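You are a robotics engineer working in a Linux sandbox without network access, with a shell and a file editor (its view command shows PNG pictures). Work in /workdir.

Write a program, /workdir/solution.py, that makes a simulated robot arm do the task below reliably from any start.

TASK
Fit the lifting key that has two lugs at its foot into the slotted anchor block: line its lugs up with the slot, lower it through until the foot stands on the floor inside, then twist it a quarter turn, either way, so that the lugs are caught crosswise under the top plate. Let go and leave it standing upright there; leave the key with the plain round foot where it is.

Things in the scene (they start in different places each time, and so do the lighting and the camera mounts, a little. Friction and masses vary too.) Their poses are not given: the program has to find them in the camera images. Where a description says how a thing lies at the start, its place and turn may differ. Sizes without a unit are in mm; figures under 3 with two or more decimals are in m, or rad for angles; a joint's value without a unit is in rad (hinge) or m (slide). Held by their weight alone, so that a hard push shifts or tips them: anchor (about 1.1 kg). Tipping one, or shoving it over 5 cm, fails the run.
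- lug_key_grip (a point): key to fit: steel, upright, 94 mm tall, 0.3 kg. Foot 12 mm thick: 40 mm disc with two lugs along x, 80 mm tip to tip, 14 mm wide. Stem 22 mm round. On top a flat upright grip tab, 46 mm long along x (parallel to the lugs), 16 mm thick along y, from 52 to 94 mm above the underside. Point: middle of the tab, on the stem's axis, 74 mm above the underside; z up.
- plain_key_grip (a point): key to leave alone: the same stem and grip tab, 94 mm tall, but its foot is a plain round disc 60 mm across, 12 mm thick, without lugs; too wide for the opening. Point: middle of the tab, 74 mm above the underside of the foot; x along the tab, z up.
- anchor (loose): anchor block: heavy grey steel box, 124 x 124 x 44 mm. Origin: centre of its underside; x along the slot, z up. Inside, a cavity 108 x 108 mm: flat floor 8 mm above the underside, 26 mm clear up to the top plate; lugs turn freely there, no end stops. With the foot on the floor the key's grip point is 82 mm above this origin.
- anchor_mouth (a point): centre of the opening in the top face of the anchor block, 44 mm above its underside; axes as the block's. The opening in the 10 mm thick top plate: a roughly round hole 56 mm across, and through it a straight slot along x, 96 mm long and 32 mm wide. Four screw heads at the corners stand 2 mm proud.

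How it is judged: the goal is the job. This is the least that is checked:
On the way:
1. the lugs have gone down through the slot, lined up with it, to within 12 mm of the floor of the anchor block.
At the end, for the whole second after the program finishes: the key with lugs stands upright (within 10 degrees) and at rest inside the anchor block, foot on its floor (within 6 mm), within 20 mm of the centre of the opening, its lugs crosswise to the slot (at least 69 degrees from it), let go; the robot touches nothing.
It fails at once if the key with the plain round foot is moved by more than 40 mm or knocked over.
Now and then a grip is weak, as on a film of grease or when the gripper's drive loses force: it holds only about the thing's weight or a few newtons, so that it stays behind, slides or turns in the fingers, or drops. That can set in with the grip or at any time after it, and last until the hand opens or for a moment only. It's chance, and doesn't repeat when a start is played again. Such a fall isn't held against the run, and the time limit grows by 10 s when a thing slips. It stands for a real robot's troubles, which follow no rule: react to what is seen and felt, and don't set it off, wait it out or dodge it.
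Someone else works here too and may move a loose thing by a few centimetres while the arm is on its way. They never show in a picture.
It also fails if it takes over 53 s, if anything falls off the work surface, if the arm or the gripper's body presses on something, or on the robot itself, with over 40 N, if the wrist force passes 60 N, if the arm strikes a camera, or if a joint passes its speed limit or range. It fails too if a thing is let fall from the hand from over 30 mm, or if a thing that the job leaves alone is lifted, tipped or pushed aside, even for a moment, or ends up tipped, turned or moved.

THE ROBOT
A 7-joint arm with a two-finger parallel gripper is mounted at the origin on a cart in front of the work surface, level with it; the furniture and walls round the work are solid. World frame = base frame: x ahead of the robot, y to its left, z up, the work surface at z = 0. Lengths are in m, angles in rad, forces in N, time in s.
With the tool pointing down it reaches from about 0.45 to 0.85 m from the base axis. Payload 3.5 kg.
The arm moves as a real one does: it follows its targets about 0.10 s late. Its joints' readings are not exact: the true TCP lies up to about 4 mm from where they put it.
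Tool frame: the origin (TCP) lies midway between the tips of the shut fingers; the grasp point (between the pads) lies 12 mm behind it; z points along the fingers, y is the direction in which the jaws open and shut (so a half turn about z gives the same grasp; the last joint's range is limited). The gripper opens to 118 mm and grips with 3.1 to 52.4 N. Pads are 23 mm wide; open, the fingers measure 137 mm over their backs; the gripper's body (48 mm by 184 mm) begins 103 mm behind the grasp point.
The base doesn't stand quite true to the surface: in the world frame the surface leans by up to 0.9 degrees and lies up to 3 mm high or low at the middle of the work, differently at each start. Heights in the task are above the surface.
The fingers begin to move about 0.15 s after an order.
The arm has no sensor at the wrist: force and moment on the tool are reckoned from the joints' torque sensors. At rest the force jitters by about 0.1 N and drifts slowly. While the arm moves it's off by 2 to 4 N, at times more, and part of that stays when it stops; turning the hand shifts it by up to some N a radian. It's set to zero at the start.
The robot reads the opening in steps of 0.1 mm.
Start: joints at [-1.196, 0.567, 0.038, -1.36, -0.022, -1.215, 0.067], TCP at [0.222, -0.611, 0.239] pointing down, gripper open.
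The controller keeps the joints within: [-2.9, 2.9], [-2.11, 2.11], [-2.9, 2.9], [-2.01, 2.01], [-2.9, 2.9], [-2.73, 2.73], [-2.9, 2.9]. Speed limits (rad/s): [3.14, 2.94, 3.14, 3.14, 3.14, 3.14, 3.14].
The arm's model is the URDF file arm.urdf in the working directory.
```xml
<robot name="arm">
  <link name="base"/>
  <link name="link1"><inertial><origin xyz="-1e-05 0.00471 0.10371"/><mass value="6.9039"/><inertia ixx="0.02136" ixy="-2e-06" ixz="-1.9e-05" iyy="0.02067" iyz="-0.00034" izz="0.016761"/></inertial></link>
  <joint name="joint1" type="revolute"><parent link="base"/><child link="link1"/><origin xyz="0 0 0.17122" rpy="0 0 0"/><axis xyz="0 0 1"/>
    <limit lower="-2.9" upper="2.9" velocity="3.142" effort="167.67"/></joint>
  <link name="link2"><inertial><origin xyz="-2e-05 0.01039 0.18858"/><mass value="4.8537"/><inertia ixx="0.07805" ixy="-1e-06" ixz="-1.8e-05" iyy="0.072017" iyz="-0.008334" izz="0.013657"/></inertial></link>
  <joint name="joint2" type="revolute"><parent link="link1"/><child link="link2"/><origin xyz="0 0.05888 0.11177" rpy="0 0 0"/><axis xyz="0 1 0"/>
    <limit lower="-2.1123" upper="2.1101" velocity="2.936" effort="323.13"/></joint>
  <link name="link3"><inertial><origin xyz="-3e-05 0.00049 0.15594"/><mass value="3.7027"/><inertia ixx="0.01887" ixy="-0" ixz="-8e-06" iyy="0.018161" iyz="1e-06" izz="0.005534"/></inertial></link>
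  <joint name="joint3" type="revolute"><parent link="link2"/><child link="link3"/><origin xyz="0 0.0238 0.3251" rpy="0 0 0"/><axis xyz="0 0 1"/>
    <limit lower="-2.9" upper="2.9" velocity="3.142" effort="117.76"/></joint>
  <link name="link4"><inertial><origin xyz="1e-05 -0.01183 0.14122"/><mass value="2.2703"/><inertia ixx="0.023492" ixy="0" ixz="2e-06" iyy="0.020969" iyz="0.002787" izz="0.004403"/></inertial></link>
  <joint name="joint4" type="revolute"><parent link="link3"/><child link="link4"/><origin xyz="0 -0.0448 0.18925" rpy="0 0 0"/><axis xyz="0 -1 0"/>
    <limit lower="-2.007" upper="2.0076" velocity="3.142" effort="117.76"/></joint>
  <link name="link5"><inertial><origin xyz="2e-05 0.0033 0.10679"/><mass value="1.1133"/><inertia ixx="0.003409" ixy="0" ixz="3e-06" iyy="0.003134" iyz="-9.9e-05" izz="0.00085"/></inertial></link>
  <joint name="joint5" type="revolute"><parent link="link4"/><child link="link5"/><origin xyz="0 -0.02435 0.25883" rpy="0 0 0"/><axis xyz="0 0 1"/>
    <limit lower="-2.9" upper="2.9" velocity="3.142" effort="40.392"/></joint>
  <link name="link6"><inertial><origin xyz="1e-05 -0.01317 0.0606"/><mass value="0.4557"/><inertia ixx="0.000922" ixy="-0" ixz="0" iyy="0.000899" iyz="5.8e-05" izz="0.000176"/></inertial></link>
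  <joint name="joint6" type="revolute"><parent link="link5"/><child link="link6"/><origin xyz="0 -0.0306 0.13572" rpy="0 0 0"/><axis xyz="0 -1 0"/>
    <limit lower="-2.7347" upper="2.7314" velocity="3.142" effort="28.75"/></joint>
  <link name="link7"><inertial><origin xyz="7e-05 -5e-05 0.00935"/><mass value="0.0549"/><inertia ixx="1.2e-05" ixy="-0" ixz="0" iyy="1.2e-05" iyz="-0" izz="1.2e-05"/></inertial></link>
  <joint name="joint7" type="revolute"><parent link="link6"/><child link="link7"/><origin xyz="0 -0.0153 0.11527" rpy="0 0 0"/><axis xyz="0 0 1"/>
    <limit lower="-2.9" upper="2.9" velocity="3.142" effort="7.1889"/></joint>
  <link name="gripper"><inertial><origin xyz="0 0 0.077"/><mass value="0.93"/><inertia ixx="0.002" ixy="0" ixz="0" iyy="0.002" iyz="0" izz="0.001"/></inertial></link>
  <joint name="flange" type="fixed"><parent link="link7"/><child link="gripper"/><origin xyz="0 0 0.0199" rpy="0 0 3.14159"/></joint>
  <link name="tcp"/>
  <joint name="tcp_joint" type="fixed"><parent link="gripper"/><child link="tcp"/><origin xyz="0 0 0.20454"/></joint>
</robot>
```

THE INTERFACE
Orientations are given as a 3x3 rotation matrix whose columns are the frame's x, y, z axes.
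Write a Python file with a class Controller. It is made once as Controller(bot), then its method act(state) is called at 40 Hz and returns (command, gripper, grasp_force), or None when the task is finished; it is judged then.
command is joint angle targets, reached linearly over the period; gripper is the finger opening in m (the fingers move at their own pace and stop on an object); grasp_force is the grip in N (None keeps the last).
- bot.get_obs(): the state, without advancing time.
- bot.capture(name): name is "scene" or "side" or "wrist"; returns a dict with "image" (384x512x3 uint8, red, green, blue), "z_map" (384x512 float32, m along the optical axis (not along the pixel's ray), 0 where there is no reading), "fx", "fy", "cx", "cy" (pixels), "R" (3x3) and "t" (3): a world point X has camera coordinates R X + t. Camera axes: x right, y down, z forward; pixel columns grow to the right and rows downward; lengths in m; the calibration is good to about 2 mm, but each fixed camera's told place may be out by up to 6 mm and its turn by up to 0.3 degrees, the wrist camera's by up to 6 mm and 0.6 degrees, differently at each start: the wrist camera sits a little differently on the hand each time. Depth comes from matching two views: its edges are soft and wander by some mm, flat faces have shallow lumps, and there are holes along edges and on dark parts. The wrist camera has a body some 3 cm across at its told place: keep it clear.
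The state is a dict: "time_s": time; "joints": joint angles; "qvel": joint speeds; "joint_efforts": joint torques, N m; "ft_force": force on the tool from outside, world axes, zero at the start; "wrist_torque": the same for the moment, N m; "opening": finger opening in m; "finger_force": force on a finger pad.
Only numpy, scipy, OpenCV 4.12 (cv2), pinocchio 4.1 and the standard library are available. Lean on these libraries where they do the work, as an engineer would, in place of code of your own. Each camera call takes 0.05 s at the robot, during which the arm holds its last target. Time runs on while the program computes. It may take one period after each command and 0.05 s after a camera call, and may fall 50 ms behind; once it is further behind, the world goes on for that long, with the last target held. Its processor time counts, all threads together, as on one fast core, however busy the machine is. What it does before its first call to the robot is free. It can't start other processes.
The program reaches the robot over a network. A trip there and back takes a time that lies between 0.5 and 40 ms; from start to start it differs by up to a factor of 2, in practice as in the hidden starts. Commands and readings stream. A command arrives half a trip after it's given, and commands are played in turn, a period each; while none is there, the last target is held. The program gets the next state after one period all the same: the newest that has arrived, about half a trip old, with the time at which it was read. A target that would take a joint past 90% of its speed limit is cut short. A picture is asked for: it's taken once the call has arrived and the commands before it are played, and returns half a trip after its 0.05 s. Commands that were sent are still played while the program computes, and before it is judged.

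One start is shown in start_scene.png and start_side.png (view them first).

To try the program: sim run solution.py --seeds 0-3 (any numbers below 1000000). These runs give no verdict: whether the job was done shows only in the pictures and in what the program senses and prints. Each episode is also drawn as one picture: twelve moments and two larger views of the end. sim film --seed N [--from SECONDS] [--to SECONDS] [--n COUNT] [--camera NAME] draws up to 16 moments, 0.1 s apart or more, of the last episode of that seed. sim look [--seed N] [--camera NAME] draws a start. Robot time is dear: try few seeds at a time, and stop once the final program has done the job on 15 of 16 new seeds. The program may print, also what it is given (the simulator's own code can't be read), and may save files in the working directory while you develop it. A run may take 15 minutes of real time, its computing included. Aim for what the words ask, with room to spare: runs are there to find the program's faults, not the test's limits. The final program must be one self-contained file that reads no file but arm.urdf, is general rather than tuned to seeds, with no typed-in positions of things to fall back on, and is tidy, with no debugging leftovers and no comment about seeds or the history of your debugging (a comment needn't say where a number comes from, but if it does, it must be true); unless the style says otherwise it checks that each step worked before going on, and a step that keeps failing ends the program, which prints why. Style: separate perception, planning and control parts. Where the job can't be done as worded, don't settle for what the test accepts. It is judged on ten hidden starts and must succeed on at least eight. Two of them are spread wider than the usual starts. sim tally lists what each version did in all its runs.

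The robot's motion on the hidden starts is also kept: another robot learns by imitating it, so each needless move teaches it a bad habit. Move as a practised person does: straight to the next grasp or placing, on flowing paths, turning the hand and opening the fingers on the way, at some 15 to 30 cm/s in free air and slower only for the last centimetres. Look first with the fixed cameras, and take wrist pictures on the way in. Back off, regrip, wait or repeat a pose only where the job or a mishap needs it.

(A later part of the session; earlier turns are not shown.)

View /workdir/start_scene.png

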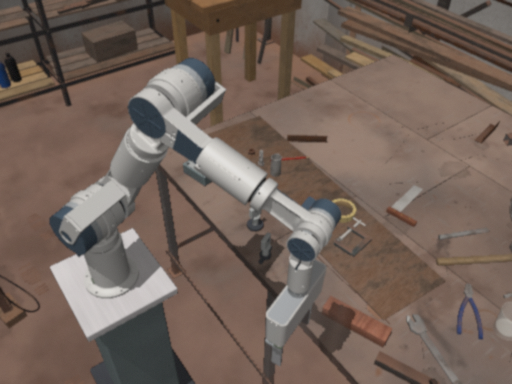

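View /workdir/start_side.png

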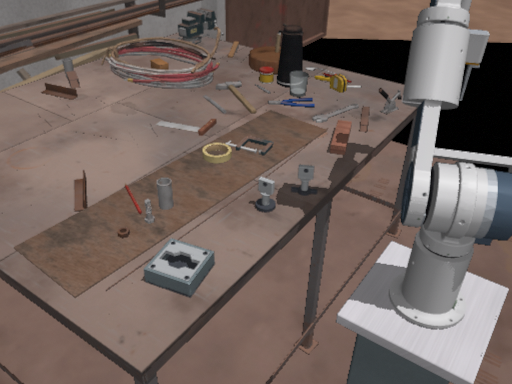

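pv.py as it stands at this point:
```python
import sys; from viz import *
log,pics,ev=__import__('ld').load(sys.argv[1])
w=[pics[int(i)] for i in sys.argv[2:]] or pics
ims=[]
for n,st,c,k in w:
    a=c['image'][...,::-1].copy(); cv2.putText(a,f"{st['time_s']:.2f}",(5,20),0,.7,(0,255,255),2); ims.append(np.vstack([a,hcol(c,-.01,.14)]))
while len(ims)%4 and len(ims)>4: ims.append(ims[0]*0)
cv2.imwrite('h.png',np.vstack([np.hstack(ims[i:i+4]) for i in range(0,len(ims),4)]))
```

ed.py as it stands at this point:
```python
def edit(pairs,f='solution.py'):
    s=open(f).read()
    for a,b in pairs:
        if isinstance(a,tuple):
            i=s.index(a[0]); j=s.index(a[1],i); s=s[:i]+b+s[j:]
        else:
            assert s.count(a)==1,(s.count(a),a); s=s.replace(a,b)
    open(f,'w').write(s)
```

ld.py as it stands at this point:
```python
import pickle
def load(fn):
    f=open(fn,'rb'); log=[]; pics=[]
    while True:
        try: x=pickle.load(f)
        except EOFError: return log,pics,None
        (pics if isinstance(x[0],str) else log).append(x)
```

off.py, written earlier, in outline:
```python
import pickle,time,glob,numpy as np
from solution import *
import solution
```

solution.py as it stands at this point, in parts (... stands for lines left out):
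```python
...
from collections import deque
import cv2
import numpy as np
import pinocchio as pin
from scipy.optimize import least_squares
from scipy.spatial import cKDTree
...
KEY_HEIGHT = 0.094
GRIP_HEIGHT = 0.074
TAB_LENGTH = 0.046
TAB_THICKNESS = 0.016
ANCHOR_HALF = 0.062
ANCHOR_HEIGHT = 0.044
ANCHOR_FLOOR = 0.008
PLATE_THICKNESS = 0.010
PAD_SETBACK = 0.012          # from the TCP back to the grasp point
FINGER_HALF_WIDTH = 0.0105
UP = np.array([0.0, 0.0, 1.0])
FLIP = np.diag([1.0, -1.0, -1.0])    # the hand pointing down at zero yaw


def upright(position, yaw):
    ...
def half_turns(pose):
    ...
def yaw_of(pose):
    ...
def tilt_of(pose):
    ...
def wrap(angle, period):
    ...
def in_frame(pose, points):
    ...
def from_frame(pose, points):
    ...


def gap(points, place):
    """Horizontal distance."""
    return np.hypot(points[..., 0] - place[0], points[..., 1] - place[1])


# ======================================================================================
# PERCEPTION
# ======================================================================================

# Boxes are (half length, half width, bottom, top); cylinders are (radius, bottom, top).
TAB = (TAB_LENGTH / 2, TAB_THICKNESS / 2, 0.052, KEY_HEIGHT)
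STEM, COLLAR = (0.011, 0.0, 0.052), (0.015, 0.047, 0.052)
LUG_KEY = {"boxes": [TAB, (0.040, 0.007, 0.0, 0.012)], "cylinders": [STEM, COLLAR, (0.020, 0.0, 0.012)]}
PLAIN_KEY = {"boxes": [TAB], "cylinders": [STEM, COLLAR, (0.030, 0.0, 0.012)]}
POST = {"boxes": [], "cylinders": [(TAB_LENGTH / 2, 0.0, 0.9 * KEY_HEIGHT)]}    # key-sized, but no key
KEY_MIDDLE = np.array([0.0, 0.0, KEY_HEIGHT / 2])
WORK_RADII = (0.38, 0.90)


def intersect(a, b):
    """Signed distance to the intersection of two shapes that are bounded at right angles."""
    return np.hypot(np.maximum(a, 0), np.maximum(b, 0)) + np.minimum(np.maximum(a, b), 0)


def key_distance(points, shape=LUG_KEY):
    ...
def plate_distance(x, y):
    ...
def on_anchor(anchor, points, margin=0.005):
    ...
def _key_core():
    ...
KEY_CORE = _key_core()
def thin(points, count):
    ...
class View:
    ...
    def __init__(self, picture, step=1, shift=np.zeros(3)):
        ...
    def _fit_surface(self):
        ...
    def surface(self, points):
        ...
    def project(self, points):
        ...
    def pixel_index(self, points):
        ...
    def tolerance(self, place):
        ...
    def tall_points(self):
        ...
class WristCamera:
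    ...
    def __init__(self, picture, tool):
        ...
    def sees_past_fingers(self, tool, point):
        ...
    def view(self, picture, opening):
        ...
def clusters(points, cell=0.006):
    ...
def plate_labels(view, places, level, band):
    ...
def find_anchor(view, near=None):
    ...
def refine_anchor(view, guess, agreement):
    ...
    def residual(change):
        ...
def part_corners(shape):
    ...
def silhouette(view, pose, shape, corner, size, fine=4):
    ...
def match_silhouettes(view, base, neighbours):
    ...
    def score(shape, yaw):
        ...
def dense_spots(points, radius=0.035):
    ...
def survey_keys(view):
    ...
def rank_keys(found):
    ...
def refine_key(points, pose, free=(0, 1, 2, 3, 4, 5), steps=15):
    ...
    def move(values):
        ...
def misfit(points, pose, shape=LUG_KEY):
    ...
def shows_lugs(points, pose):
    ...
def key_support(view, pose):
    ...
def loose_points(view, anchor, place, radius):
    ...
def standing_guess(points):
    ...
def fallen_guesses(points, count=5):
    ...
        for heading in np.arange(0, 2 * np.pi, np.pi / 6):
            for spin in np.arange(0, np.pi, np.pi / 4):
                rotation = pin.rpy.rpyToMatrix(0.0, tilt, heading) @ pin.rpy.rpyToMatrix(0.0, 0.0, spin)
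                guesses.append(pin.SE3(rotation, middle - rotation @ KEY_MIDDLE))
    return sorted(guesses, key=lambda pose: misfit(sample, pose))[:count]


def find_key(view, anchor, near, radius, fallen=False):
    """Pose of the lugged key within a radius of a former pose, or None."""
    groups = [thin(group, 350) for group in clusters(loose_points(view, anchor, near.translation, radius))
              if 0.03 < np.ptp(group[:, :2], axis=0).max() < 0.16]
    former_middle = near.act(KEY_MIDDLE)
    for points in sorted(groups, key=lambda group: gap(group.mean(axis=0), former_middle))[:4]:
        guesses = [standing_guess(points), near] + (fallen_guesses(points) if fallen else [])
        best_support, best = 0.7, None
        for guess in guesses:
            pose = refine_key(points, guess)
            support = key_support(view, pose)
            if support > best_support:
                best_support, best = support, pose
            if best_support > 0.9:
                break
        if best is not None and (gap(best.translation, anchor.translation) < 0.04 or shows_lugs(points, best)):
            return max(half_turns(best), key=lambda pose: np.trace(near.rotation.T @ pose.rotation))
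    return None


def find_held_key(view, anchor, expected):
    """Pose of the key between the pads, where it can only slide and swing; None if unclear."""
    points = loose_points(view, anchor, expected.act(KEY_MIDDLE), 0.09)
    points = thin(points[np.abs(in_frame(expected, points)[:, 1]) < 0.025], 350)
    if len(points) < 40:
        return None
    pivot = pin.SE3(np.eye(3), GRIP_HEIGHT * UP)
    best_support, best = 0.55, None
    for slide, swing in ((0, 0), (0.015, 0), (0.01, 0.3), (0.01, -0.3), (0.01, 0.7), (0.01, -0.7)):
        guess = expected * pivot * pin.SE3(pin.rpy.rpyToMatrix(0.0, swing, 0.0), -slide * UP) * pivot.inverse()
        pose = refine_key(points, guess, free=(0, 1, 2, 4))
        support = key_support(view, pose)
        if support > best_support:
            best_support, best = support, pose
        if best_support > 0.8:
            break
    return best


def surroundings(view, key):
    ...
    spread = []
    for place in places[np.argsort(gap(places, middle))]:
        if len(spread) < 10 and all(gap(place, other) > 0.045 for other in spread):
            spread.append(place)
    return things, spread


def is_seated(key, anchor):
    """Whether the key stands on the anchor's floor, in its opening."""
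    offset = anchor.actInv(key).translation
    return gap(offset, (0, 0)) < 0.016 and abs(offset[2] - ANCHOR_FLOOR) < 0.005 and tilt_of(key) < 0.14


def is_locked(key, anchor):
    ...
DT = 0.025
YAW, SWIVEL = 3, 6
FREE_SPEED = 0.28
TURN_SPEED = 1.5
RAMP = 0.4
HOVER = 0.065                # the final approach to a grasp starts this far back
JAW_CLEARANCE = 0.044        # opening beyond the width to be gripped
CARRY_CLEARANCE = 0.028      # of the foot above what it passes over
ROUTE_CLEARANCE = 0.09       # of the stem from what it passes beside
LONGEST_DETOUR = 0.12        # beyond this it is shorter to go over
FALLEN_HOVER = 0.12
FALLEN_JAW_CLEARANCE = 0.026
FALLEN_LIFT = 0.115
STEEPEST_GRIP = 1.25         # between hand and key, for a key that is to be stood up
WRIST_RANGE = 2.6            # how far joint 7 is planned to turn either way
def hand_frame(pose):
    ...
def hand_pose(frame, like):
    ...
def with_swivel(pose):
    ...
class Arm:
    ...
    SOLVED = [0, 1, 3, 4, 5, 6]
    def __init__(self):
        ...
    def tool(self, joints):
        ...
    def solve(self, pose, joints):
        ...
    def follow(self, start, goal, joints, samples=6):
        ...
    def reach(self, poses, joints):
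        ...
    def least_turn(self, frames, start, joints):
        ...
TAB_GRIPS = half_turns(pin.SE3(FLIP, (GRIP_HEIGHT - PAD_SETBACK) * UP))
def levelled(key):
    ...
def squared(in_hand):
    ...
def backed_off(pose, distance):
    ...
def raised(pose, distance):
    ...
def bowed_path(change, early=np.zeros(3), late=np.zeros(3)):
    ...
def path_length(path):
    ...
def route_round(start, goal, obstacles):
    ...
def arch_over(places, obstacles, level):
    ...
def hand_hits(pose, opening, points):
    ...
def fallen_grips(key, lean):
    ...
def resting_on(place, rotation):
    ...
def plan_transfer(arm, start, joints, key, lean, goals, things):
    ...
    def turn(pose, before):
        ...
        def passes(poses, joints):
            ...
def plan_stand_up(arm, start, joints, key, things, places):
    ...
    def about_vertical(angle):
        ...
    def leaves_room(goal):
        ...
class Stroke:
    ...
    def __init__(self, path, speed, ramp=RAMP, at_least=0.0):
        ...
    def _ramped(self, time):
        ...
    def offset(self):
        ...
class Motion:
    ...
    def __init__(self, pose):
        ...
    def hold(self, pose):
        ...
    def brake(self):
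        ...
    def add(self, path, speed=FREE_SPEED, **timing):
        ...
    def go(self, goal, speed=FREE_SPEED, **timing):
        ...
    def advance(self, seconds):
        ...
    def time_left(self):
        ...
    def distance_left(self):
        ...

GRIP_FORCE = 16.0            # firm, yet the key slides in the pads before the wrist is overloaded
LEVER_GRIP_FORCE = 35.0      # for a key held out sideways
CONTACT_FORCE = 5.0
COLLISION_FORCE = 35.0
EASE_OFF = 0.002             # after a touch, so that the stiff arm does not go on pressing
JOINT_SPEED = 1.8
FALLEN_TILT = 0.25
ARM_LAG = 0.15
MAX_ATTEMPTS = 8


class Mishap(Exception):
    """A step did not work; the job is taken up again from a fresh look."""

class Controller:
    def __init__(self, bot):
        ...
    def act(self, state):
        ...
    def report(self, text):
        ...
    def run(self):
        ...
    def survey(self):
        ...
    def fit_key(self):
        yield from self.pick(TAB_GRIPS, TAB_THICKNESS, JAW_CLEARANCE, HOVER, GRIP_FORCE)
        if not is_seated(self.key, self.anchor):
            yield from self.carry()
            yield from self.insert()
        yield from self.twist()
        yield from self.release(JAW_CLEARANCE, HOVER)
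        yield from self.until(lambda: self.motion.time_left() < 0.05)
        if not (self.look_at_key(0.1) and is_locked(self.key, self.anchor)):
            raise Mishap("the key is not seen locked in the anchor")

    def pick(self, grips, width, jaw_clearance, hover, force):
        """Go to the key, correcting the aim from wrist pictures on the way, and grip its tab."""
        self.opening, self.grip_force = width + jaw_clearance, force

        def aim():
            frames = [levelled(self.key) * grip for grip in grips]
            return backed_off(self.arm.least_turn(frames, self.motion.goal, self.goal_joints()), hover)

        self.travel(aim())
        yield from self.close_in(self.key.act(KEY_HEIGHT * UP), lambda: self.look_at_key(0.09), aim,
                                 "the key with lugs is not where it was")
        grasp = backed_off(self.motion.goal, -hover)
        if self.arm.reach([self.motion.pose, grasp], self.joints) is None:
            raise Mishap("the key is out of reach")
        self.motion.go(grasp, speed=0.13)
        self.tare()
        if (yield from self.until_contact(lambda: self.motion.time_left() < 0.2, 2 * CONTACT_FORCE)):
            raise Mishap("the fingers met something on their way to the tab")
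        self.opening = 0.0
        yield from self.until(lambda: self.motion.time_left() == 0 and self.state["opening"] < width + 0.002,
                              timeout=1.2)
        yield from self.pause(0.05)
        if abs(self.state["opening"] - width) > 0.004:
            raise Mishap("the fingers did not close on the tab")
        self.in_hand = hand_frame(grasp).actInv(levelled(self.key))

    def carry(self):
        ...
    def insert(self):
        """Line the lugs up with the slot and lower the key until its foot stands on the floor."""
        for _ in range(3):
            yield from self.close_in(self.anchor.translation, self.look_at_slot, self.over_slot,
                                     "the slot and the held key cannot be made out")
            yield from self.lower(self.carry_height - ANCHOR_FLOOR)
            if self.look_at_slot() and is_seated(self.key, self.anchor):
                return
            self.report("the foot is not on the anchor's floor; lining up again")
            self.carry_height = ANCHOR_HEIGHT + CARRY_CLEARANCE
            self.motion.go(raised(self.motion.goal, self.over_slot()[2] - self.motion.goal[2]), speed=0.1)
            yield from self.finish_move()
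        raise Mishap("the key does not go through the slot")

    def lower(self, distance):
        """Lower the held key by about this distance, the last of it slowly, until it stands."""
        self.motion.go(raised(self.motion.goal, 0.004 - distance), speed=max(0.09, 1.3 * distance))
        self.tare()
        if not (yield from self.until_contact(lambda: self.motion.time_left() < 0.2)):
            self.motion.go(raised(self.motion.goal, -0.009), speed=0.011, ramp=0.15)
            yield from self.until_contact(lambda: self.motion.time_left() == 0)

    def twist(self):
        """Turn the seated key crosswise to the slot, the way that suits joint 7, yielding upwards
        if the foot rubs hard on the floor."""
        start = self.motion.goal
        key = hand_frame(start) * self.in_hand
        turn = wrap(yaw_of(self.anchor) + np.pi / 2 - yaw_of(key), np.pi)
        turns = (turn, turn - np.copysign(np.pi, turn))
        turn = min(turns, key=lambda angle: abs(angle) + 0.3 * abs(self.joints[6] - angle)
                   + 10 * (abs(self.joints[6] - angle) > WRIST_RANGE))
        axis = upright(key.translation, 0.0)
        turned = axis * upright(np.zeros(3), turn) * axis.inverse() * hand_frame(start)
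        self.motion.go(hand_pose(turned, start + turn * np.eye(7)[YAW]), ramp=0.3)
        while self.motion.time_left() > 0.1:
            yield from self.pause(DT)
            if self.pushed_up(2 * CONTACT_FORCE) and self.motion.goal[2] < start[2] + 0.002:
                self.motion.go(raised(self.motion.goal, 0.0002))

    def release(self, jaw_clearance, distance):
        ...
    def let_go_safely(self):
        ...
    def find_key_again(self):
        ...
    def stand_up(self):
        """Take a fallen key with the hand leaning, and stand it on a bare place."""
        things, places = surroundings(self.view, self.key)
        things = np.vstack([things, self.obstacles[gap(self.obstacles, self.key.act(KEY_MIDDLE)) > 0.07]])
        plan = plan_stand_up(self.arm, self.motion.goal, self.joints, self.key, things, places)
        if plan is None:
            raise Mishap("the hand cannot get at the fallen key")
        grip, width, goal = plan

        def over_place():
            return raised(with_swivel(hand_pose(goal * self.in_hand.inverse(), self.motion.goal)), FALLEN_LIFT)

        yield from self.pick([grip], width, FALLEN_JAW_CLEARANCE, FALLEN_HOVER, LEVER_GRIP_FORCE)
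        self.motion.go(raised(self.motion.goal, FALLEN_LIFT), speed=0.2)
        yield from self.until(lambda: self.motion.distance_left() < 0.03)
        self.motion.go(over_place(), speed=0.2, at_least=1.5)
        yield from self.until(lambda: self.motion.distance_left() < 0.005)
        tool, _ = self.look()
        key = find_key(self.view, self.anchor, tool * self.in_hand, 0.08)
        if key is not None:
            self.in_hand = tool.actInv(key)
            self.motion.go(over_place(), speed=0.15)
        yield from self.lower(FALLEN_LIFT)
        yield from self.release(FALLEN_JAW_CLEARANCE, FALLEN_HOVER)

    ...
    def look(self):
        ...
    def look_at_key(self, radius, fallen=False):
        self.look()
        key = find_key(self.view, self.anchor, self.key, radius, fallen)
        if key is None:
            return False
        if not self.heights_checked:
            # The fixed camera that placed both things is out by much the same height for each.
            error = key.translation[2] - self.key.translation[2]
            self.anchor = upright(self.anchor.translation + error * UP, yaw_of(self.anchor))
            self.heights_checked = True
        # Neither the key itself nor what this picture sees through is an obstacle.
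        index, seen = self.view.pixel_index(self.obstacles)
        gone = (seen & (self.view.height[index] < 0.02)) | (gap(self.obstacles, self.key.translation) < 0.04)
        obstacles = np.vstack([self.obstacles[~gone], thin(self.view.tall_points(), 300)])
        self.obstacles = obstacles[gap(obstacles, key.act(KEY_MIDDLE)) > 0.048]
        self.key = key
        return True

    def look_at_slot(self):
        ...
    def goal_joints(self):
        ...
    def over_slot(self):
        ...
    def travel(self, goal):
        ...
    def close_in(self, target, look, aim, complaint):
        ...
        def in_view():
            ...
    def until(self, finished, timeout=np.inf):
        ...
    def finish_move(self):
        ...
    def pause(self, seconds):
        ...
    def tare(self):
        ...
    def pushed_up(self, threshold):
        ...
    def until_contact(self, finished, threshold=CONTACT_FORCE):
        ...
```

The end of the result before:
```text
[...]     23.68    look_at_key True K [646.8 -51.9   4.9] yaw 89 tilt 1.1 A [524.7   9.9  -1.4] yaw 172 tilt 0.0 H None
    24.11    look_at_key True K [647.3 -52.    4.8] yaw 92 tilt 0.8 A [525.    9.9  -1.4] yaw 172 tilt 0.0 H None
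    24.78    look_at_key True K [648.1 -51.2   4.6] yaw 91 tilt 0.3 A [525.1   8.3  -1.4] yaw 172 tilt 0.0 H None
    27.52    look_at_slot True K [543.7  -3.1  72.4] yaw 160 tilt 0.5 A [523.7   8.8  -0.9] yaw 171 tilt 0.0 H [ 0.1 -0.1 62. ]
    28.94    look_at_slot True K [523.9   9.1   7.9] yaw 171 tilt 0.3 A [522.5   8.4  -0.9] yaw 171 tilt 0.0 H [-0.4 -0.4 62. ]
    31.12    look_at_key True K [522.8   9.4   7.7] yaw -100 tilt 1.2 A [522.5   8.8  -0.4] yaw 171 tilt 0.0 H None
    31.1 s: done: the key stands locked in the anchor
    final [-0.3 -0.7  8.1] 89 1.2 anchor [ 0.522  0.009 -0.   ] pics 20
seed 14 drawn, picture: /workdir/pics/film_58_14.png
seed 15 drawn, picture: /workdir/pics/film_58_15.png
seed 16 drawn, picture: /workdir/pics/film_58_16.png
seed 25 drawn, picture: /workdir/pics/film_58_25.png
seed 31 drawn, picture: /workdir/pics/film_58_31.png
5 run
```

```bash
cd /workdir; python3 pv.py data/run_585443337.pk 7 8 10 11
```

View /workdir/h.png

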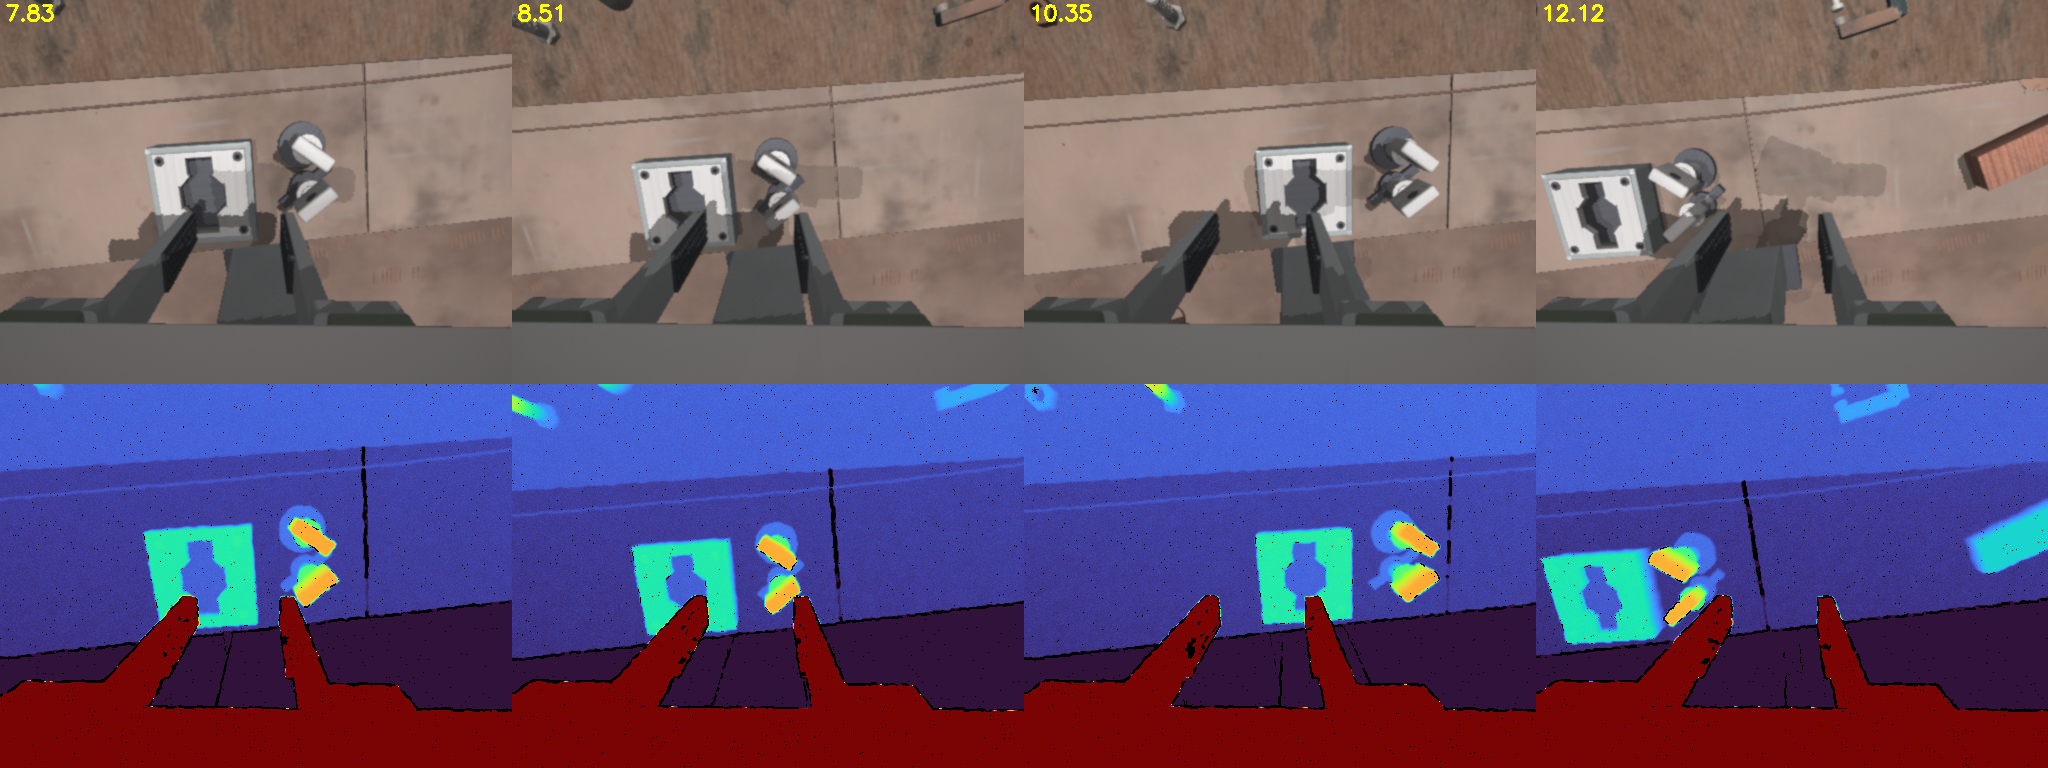

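```bash
cd /workdir; python3 - <<'E'
from ed import edit
edit([
(("def find_key(","def find_held_key"),'''def best_key_fit(view, points, guesses, least_support):
    best_support, best = least_support, None
    for guess in guesses:
        pose = refine_key(points, guess)
        support = key_support(view, pose)
        if support > best_support:
            best_support, best = support, pose
        if best_support > 0.9:
            break
    return best


def find_key(view, anchor, near, radius, fallen=False):
    """Pose of the lugged key within a radius of a former pose, or None. Standing keys are found
    by their tabs. What is left is searched for a fallen one, from every side if asked."""
    middle = near.act(KEY_MIDDLE)

    def nearest(groups):
        close = [group for group in groups if gap(group.mean(axis=0), middle) < radius]
        return sorted(close, key=lambda group: gap(group.mean(axis=0), middle))[:3]

    def as_before(pose):
        return max(half_turns(pose), key=lambda turned: np.trace(near.rotation.T @ turned.rotation))

    def lugged(points, pose):
        return gap(pose.translation, anchor.translation) < 0.04 or shows_lugs(points, pose)

    loose = loose_points(view, anchor, middle, radius + 0.07)
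    for tab in nearest(clusters(loose[loose[:, 2] - view.surface(loose) > GRIP_HEIGHT], cell=0.004)):
        guess = standing_guess(tab)
        points = thin(loose[gap(loose, guess.translation) < 0.043], 350)
        pose = best_key_fit(view, points, [guess, upright(guess.translation, yaw_of(near))], 0.7)
        if pose is not None and tilt_of(pose) < FALLEN_TILT:
            if lugged(points, pose):
                return as_before(pose)
            loose = loose[gap(loose, pose.translation) > 0.036]
    if fallen or tilt_of(near) > FALLEN_TILT:
        for group in nearest(group for group in clusters(loose) if 0.04 < np.ptp(group, axis=0).max() < 0.16):
            points = thin(group, 350)
            pose = best_key_fit(view, points, [near] + (fallen_guesses(points) if fallen else []), 0.8)
            if pose is not None and misfit(points, pose) < 0.003 and lugged(points, pose):
                return as_before(pose)
    return None


'''),
("FALLEN_TILT = 0.25\n",""),
("WORK_RADII = (0.38, 0.90)\n","WORK_RADII = (0.38, 0.90)\nFALLEN_TILT = 0.25           # a key that leans further counts as fallen\n"),
("tool * self.in_hand, 0.08)","tool * self.in_hand, 0.04)"),
(("def is_seated(","# ======================================================================================\n# PLANNING"),
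'''def is_inside(key, anchor):
    """Whether the key stands with its foot in the anchor, below the top plate."""
    offset = anchor.actInv(key).translation
    return gap(offset, (0, 0)) < 0.045 and offset[2] < ANCHOR_FLOOR + 0.014 and tilt_of(key) < FALLEN_TILT


def is_seated(key, anchor):
    """Whether the key stands upright on the anchor's floor, in the middle of the opening."""
    offset = anchor.actInv(key).translation
    return gap(offset, (0, 0)) < 0.012 and abs(offset[2] - ANCHOR_FLOOR) < 0.004 and tilt_of(key) < 0.1


def is_locked(key, anchor):
    return is_seated(key, anchor) and abs(wrap(yaw_of(key) - yaw_of(anchor), np.pi)) > np.radians(78)


'''),
("PLATE_THICKNESS = 0.010\n",""),
('''        if not is_seated(self.key, self.anchor):
            yield from self.carry()
            yield from self.insert()
''','''        if not is_inside(self.key, self.anchor):
            yield from self.carry()
            yield from self.insert()
        if not is_seated(self.key, self.anchor):
            yield from self.centre()
'''),
("if self.look_at_slot() and is_seated(self.key, self.anchor):","if self.look_at_slot() and is_inside(self.key, self.anchor):"),
("the foot is not on the anchor's floor;","the foot has not gone through the slot;"),
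('''    def twist(self):''','''    def centre(self):
        """Bring a key that is inside the anchor, but askew, to the middle of the floor."""
        middle = upright(self.anchor.act((ANCHOR_FLOOR + 0.005) * UP), yaw_of(self.key))
        self.motion.go(hand_pose(middle * self.in_hand.inverse(), self.motion.goal), speed=0.05)
        yield from self.finish_move()
        yield from self.lower(0.005)

    def twist(self):'''),
('''        self.motion.go(grasp, speed=0.13)
''','''        while self.opening > width + 0.02 and hand_hits(grasp, self.opening + 0.014, self.obstacles):
            self.opening -= 0.007
        self.motion.go(grasp, speed=0.13)
'''),
('''        obstacles = np.vstack([self.obstacles[~gone], thin(self.view.tall_points(), 300)])
        self.obstacles = obstacles[gap(obstacles, key.act(KEY_MIDDLE)) > 0.048]
''','''        obstacles = np.vstack([self.obstacles[~gone], thin(self.view.tall_points(), 300)])
        self.obstacles = obstacles[key_distance(in_frame(key, obstacles)) > 0.015]
'''),
("| (gap(self.obstacles, self.key.translation) < 0.04)","| (gap(self.obstacles, self.key.translation) < 0.035)"),
("self.look_at_key(0.09), aim","self.look_at_key(0.08), aim"),
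])
E
cat > t5.py <<'E'
import sys,glob,time; from ld import load; import numpy as np, solution as S
from solution import *; from off import f
for fn in sorted(glob.glob('data/run_*.pk')):
    log,pics,_=load(fn); arm=Arm(); w=WristCamera(pics[0][2],arm.tool(pics[0][1]['joints'])); v0=View(pics[1][2]); a=find_anchor(v0); k=rank_keys(survey_keys(v0))[0]; print(fn)
    for n,st,c,i in pics[2:]:
        if st['opening']<.03 or n!='wrist': continue
        v,tool=w.view(c,st['opening']); a=find_anchor(v,a) or a; t=time.process_time()
        kk=find_key(v,a,upright(tool.translation*[1,1,0],0),.3,True); t=time.process_time()-t
        if kk is None: print('  ',round(st['time_s'],2),None,round(t,2)); continue
        P=loose_points(v,a,kk.act(KEY_MIDDLE),.06)
        print('  ',round(st['time_s'],2),f(kk),'sup %.2f mis %.4f t %.2f'%(key_support(v,kk),misfit(P,kk),t))
E
OMP_NUM_THREADS=1 python3 t5.py | sed 's/np.float64//g;s/array//'
```

```text
data/run_21262414.pk
   1.73 (([ 0.471 , -0.2198, -0.0006]), (-18.8), (1.1)) sup 1.00 mis 0.0011 t 0.01
   2.21 (([ 0.4791, -0.2066, -0.0003]), (-18.2), (1.0)) sup 0.99 mis 0.0010 t 0.01
   2.41 (([ 0.4789, -0.2071, -0.    ]), (-19.8), (1.3)) sup 0.99 mis 0.0012 t 0.01
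   7.52 (([0.5087, 0.3657, 0.0292]), (55.1), (56.1)) sup 1.00 mis 0.0009 t 0.04
   8.3 (([0.5078, 0.3672, 0.0296]), (54.4), (56.3)) sup 0.94 mis 0.0010 t 0.05
   12.0 (([0.6018, 0.4314, 0.0377]), (89.9), (3.4)) sup 1.00 mis 0.0008 t 0.01
   14.53 (([ 0.6075,  0.4364, -0.0019]), (88.9), (0.6)) sup 0.99 mis 0.0010 t 0.01
   14.53 (([ 0.6074,  0.4381, -0.0019]), (89.5), (0.6)) sup 0.99 mis 0.0009 t 0.01
   15.78 (([ 0.6096,  0.4369, -0.002 ]), (89.0), (0.5)) sup 0.99 mis 0.0011 t 0.01
   22.02 (([0.49  , 0.3811, 0.0071]), (-67.8), (1.0)) sup 0.95 mis 0.0013 t 0.01
data/run_537596233.pk
   2.71 (([ 0.4597, -0.0382, -0.    ]), (-27.9), (0.7)) sup 0.98 mis 0.0010 t 0.01
   2.98 (([ 0.4597, -0.0376, -0.    ]), (-28.4), (1.2)) sup 0.98 mis 0.0011 t 0.01
   6.72 (([0.4665, 0.1445, 0.002 ]), (-32.2), (1.4)) sup 0.99 mis 0.0011 t 0.01
   6.72 (([0.4654, 0.1436, 0.002 ]), (-31.7), (0.8)) sup 0.98 mis 0.0012 t 0.01
   7.34 (([0.4654, 0.1436, 0.0021]), (-32.2), (1.2)) sup 0.97 mis 0.0012 t 0.01
   13.34 (([0.5244, 0.23  , 0.0112]), (61.7), (0.1)) sup 0.95 mis 0.0012 t 0.01
data/run_542914047.pk
   2.09 (([ 0.4671, -0.1023, -0.0008]), (16.5), (0.2)) sup 1.00 mis 0.0010 t 0.01
   2.57 (([ 0.4656, -0.1035, -0.001 ]), (15.1), (0.7)) sup 0.99 mis 0.0010 t 0.01
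   6.53 (([0.5132, 0.1453, 0.0057]), (89.5), (0.1)) sup 0.93 mis 0.0010 t 0.01
   6.53 (([0.5132, 0.1442, 0.0057]), (89.9), (0.4)) sup 0.94 mis 0.0011 t 0.01
   7.53 (([0.5163, 0.1434, 0.0058]), (-88.6), (2.8)) sup 0.91 mis 0.0010 t 0.01
   10.02 (([0.5135, 0.144 , 0.0061]), (-70.3), (0.4)) sup 0.93 mis 0.0014 t 0.01
data/run_57673300.pk
   1.48 (([ 0.4594, -0.3119,  0.0061]), (-30.4), (0.6)) sup 1.00 mis 0.0010 t 0.01
   1.95 (([ 0.4577, -0.3127,  0.0055]), (-32.1), (1.5)) sup 0.99 mis 0.0011 t 0.01
   6.88 (([0.5015, 0.1634, 0.0021]), (-25.1), (0.4)) sup 0.98 mis 0.0010 t 0.01
   6.88 (([0.5016, 0.1629, 0.0021]), (-25.4), (0.7)) sup 0.98 mis 0.0010 t 0.01
   7.59 (([0.5022, 0.1633, 0.0025]), (-23.9), (0.5)) sup 0.98 mis 0.0013 t 0.01
   13.56 (([0.5189, 0.282 , 0.0096]), (71.7), (0.7)) sup 0.95 mis 0.0013 t 0.01
data/run_585443337.pk
   1.87 (([ 0.5278, -0.1812, -0.0024]), (-23.5), (0.7)) sup 1.00 mis 0.0010 t 0.01
   2.37 (([ 0.5264, -0.1814, -0.0012]), (-23.8), (0.2)) sup 0.98 mis 0.0014 t 0.01
   4.53 (([ 0.5247, -0.1826, -0.0012]), (-24.9), (0.2)) sup 0.98 mis 0.0016 t 0.01
   4.7 (([ 0.5259, -0.1823, -0.0013]), (-25.2), (0.8)) sup 0.99 mis 0.0015 t 0.01
   7.83 None 0.01
   8.51 (([ 0.4754, -0.0999, -0.0013]), (-56.1), (1.7)) sup 0.96 mis 0.0036 t 0.01
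   9.02 (([ 0.4751, -0.0987, -0.0013]), (-55.1), (1.3)) sup 0.95 mis 0.0035 t 0.01
   10.35 (([ 0.4728, -0.1008, -0.0001]), (-56.0), (0.7)) sup 1.00 mis 0.0036 t 0.02
   12.12 (([ 0.4766, -0.0982, -0.0023]), (-58.9), (1.0)) sup 0.98 mis 0.0042 t 0.01
   12.72 (([ 0.4759, -0.0992, -0.0023]), (-53.7), (0.7)) sup 0.98 mis 0.0042 t 0.01
   13.74 (([ 0.4754, -0.0996, -0.0014]), (-55.9), (1.7)) sup 0.96 mis 0.0036 t 0.01
   14.32 (([ 0.4752, -0.0987, -0.0013]), (-56.1), (1.3)) sup 0.94 mis 0.0036 t 0.01
   15.65 (([ 0.4733, -0.1012, -0.    ]), (-56.7), (1.4)) sup 1.00 mis 0.0035 t 0.02
   17.37 (([ 0.4762, -0.0985, -0.0025]), (-56.9), (0.8)) sup 0.99 mis 0.0041 t 0.01
   17.95 (([ 0.4765, -0.0991, -0.0025]), (-56.0), (1.4)) sup 0.99 mis 0.0042 t 0.01
   18.98 (([ 0.4753, -0.0993, -0.0013]), (-56.5), (1.2)) sup 0.96 mis 0.0035 t 0.01
   19.56 (([ 0.4745, -0.0995, -0.0013]), (-55.8), (0.7)) sup 0.95 mis 0.0036 t 0.01
   20.82 (([ 0.4727, -0.1011, -0.    ]), (-58.1), (0.6)) sup 1.00 mis 0.0036 t 0.03
   22.59 (([ 0.4761, -0.0988, -0.0025]), (-54.7), (0.9)) sup 1.00 mis 0.0041 t 0.01
   23.66 None 0.0
   24.46 None 0.0
   24.66 None 0.0
   24.87 None 0.0
   25.59 None 0.12
   26.74 None 0.2
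   27.26 None 0.21
   27.76 None 0.21
   28.38 None 0.12
data/run_592590492.pk
   1.99 (([ 0.5202, -0.2967,  0.0061]), (44.2), (0.9)) sup 0.99 mis 0.0010 t 0.01
   2.29 (([ 0.5204, -0.296 ,  0.006 ]), (41.6), (0.6)) sup 0.99 mis 0.0010 t 0.01
   7.6 (([0.5187, 0.2497, 0.0107]), (-57.0), (0.8)) sup 0.97 mis 0.0010 t 0.00
   8.32 (([0.5176, 0.2506, 0.0109]), (-55.7), (1.1)) sup 0.96 mis 0.0014 t 0.01
   14.66 (([0.5374, 0.2445, 0.0107]), (-7.9), (2.0)) sup 0.92 mis 0.0013 t 0.01
   14.66 (([0.5373, 0.2448, 0.0108]), (-7.0), (1.7)) sup 0.92 mis 0.0012 t 0.01
   20.98 (([0.559 , 0.2615, 0.0106]), (43.5), (1.3)) sup 0.92 mis 0.0021 t 0.01
   21.1 (([0.5597, 0.2613, 0.0104]), (41.4), (2.0)) sup 0.92 mis 0.0020 t 0.01
   24.43 (([0.5557, 0.2633, 0.0103]), (-48.0), (2.3)) sup 0.93 mis 0.0030 t 0.01
data/run_59314811.pk
   2.0 (([ 0.5199, -0.2961,  0.0062]), (42.3), (1.0)) sup 0.99 mis 0.0010 t 0.01
   2.3 (([ 0.5208, -0.2951,  0.0062]), (44.7), (0.8)) sup 0.98 mis 0.0011 t 0.01
   6.97 (([0.5916, 0.1331, 0.0229]), (-52.4), (91.4)) sup 1.00 mis 0.0012 t 0.04
   7.21 (([0.5919, 0.1336, 0.023 ]), (-51.0), (91.8)) sup 1.00 mis 0.0013 t 0.09
   7.91 (([0.5914, 0.1324, 0.0234]), (-51.6), (91.7)) sup 1.00 mis 0.0008 t 0.05
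   11.56 (([0.6134, 0.1021, 0.0659]), (-24.2), (90.2)) sup 1.00 mis 0.0008 t 0.10
   14.17 (([0.6101, 0.0984, 0.024 ]), (-16.3), (94.4)) sup 1.00 mis 0.0007 t 0.07
   14.89 (([0.6108, 0.0984, 0.0238]), (-16.2), (94.2)) sup 1.00 mis 0.0007 t 0.06
   15.29 (([0.6107, 0.0985, 0.0241]), (-16.0), (94.5)) sup 1.00 mis 0.0007 t 0.06
   15.69 (([0.6107, 0.0983, 0.024 ]), (-16.1), (94.4)) sup 1.00 mis 0.0007 t 0.07
   16.1 (([0.6104, 0.0982, 0.0239]), (-16.3), (94.3)) sup 1.00 mis 0.0007 t 0.08
   16.5 (([0.6104, 0.0981, 0.0238]), (-15.9), (94.3)) sup 1.00 mis 0.0007 t 0.06
data/run_780352491.pk
   1.87 (([ 0.5429, -0.413 ,  0.0009]), (49.9), (1.2)) sup 0.98 mis 0.0010 t 0.01
   2.14 (([ 0.5433, -0.4145,  0.0008]), (49.4), (1.1)) sup 0.98 mis 0.0010 t 0.01
   4.27 (([ 0.5404, -0.4113,  0.0007]), (51.8), (1.0)) sup 0.98 mis 0.0010 t 0.01
   4.27 (([ 0.5405, -0.4115,  0.0007]), (48.4), (1.2)) sup 0.98 mis 0.0011 t 0.01
   8.82 (([ 0.6185, -0.045 ,  0.0396]), (11.4), (97.8)) sup 1.00 mis 0.0011 t 0.10
   9.26 (([ 0.6184, -0.0448,  0.0393]), (-12.7), (97.5)) sup 0.99 mis 0.0009 t 0.07
   9.79 (([ 0.6183, -0.044 ,  0.0393]), (-20.1), (97.8)) sup 1.00 mis 0.0010 t 0.08
   16.47 (([ 0.6094, -0.0218,  0.0392]), (78.5), (97.5)) sup 0.90 mis 0.0015 t 0.08
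   16.47 (([ 0.6092, -0.0217,  0.0397]), (-29.4), (97.7)) sup 1.00 mis 0.0010 t 0.09
   17.23 (([ 0.61  , -0.0219,  0.0392]), (-23.9), (97.4)) sup 1.00 mis 0.0008 t 0.08
   23.68 (([ 0.6463, -0.052 ,  0.0049]), (-87.8), (1.9)) sup 0.99 mis 0.0009 t 0.01
   24.11 (([ 0.6471, -0.052 ,  0.0049]), (-88.0), (1.1)) sup 1.00 mis 0.0010 t 0.01
   24.78 (([ 0.6481, -0.0514,  0.0046]), (-89.1), (0.5)) sup 0.99 mis 0.0011 t 0.01
   31.12 (([0.5222, 0.0094, 0.0077]), (80.2), (1.4)) sup 0.93 mis 0.0012 t 0.01
data/run_964209713.pk
   1.93 (([ 0.5323, -0.2803, -0.0009]), (-35.2), (0.6)) sup 0.99 mis 0.0011 t 0.01
   2.41 (([ 0.5309, -0.2807, -0.0003]), (-33.9), (1.6)) sup 0.98 mis 0.0011 t 0.01
   7.26 (([0.538 , 0.1606, 0.0221]), (-24.7), (93.2)) sup 1.00 mis 0.0008 t 0.03
   8.42 (([0.54  , 0.1609, 0.0218]), (-23.9), (94.2)) sup 1.00 mis 0.0007 t 0.06
   12.09 (([0.5236, 0.112 , 0.0338]), (39.5), (8.5)) sup 1.00 mis 0.0007 t 0.01
   14.64 (([0.5165, 0.1168, 0.0002]), (30.0), (1.2)) sup 1.00 mis 0.0007 t 0.01
   15.57 (([0.5177, 0.1179, 0.0011]), (29.5), (0.4)) sup 1.00 mis 0.0007 t 0.01
   15.95 (([0.517 , 0.1171, 0.0017]), (31.0), (1.0)) sup 0.98 mis 0.0010 t 0.01
   22.01 (([0.5468, 0.2707, 0.0099]), (75.9), (0.9)) sup 0.94 mis 0.0012 t 0.01
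```

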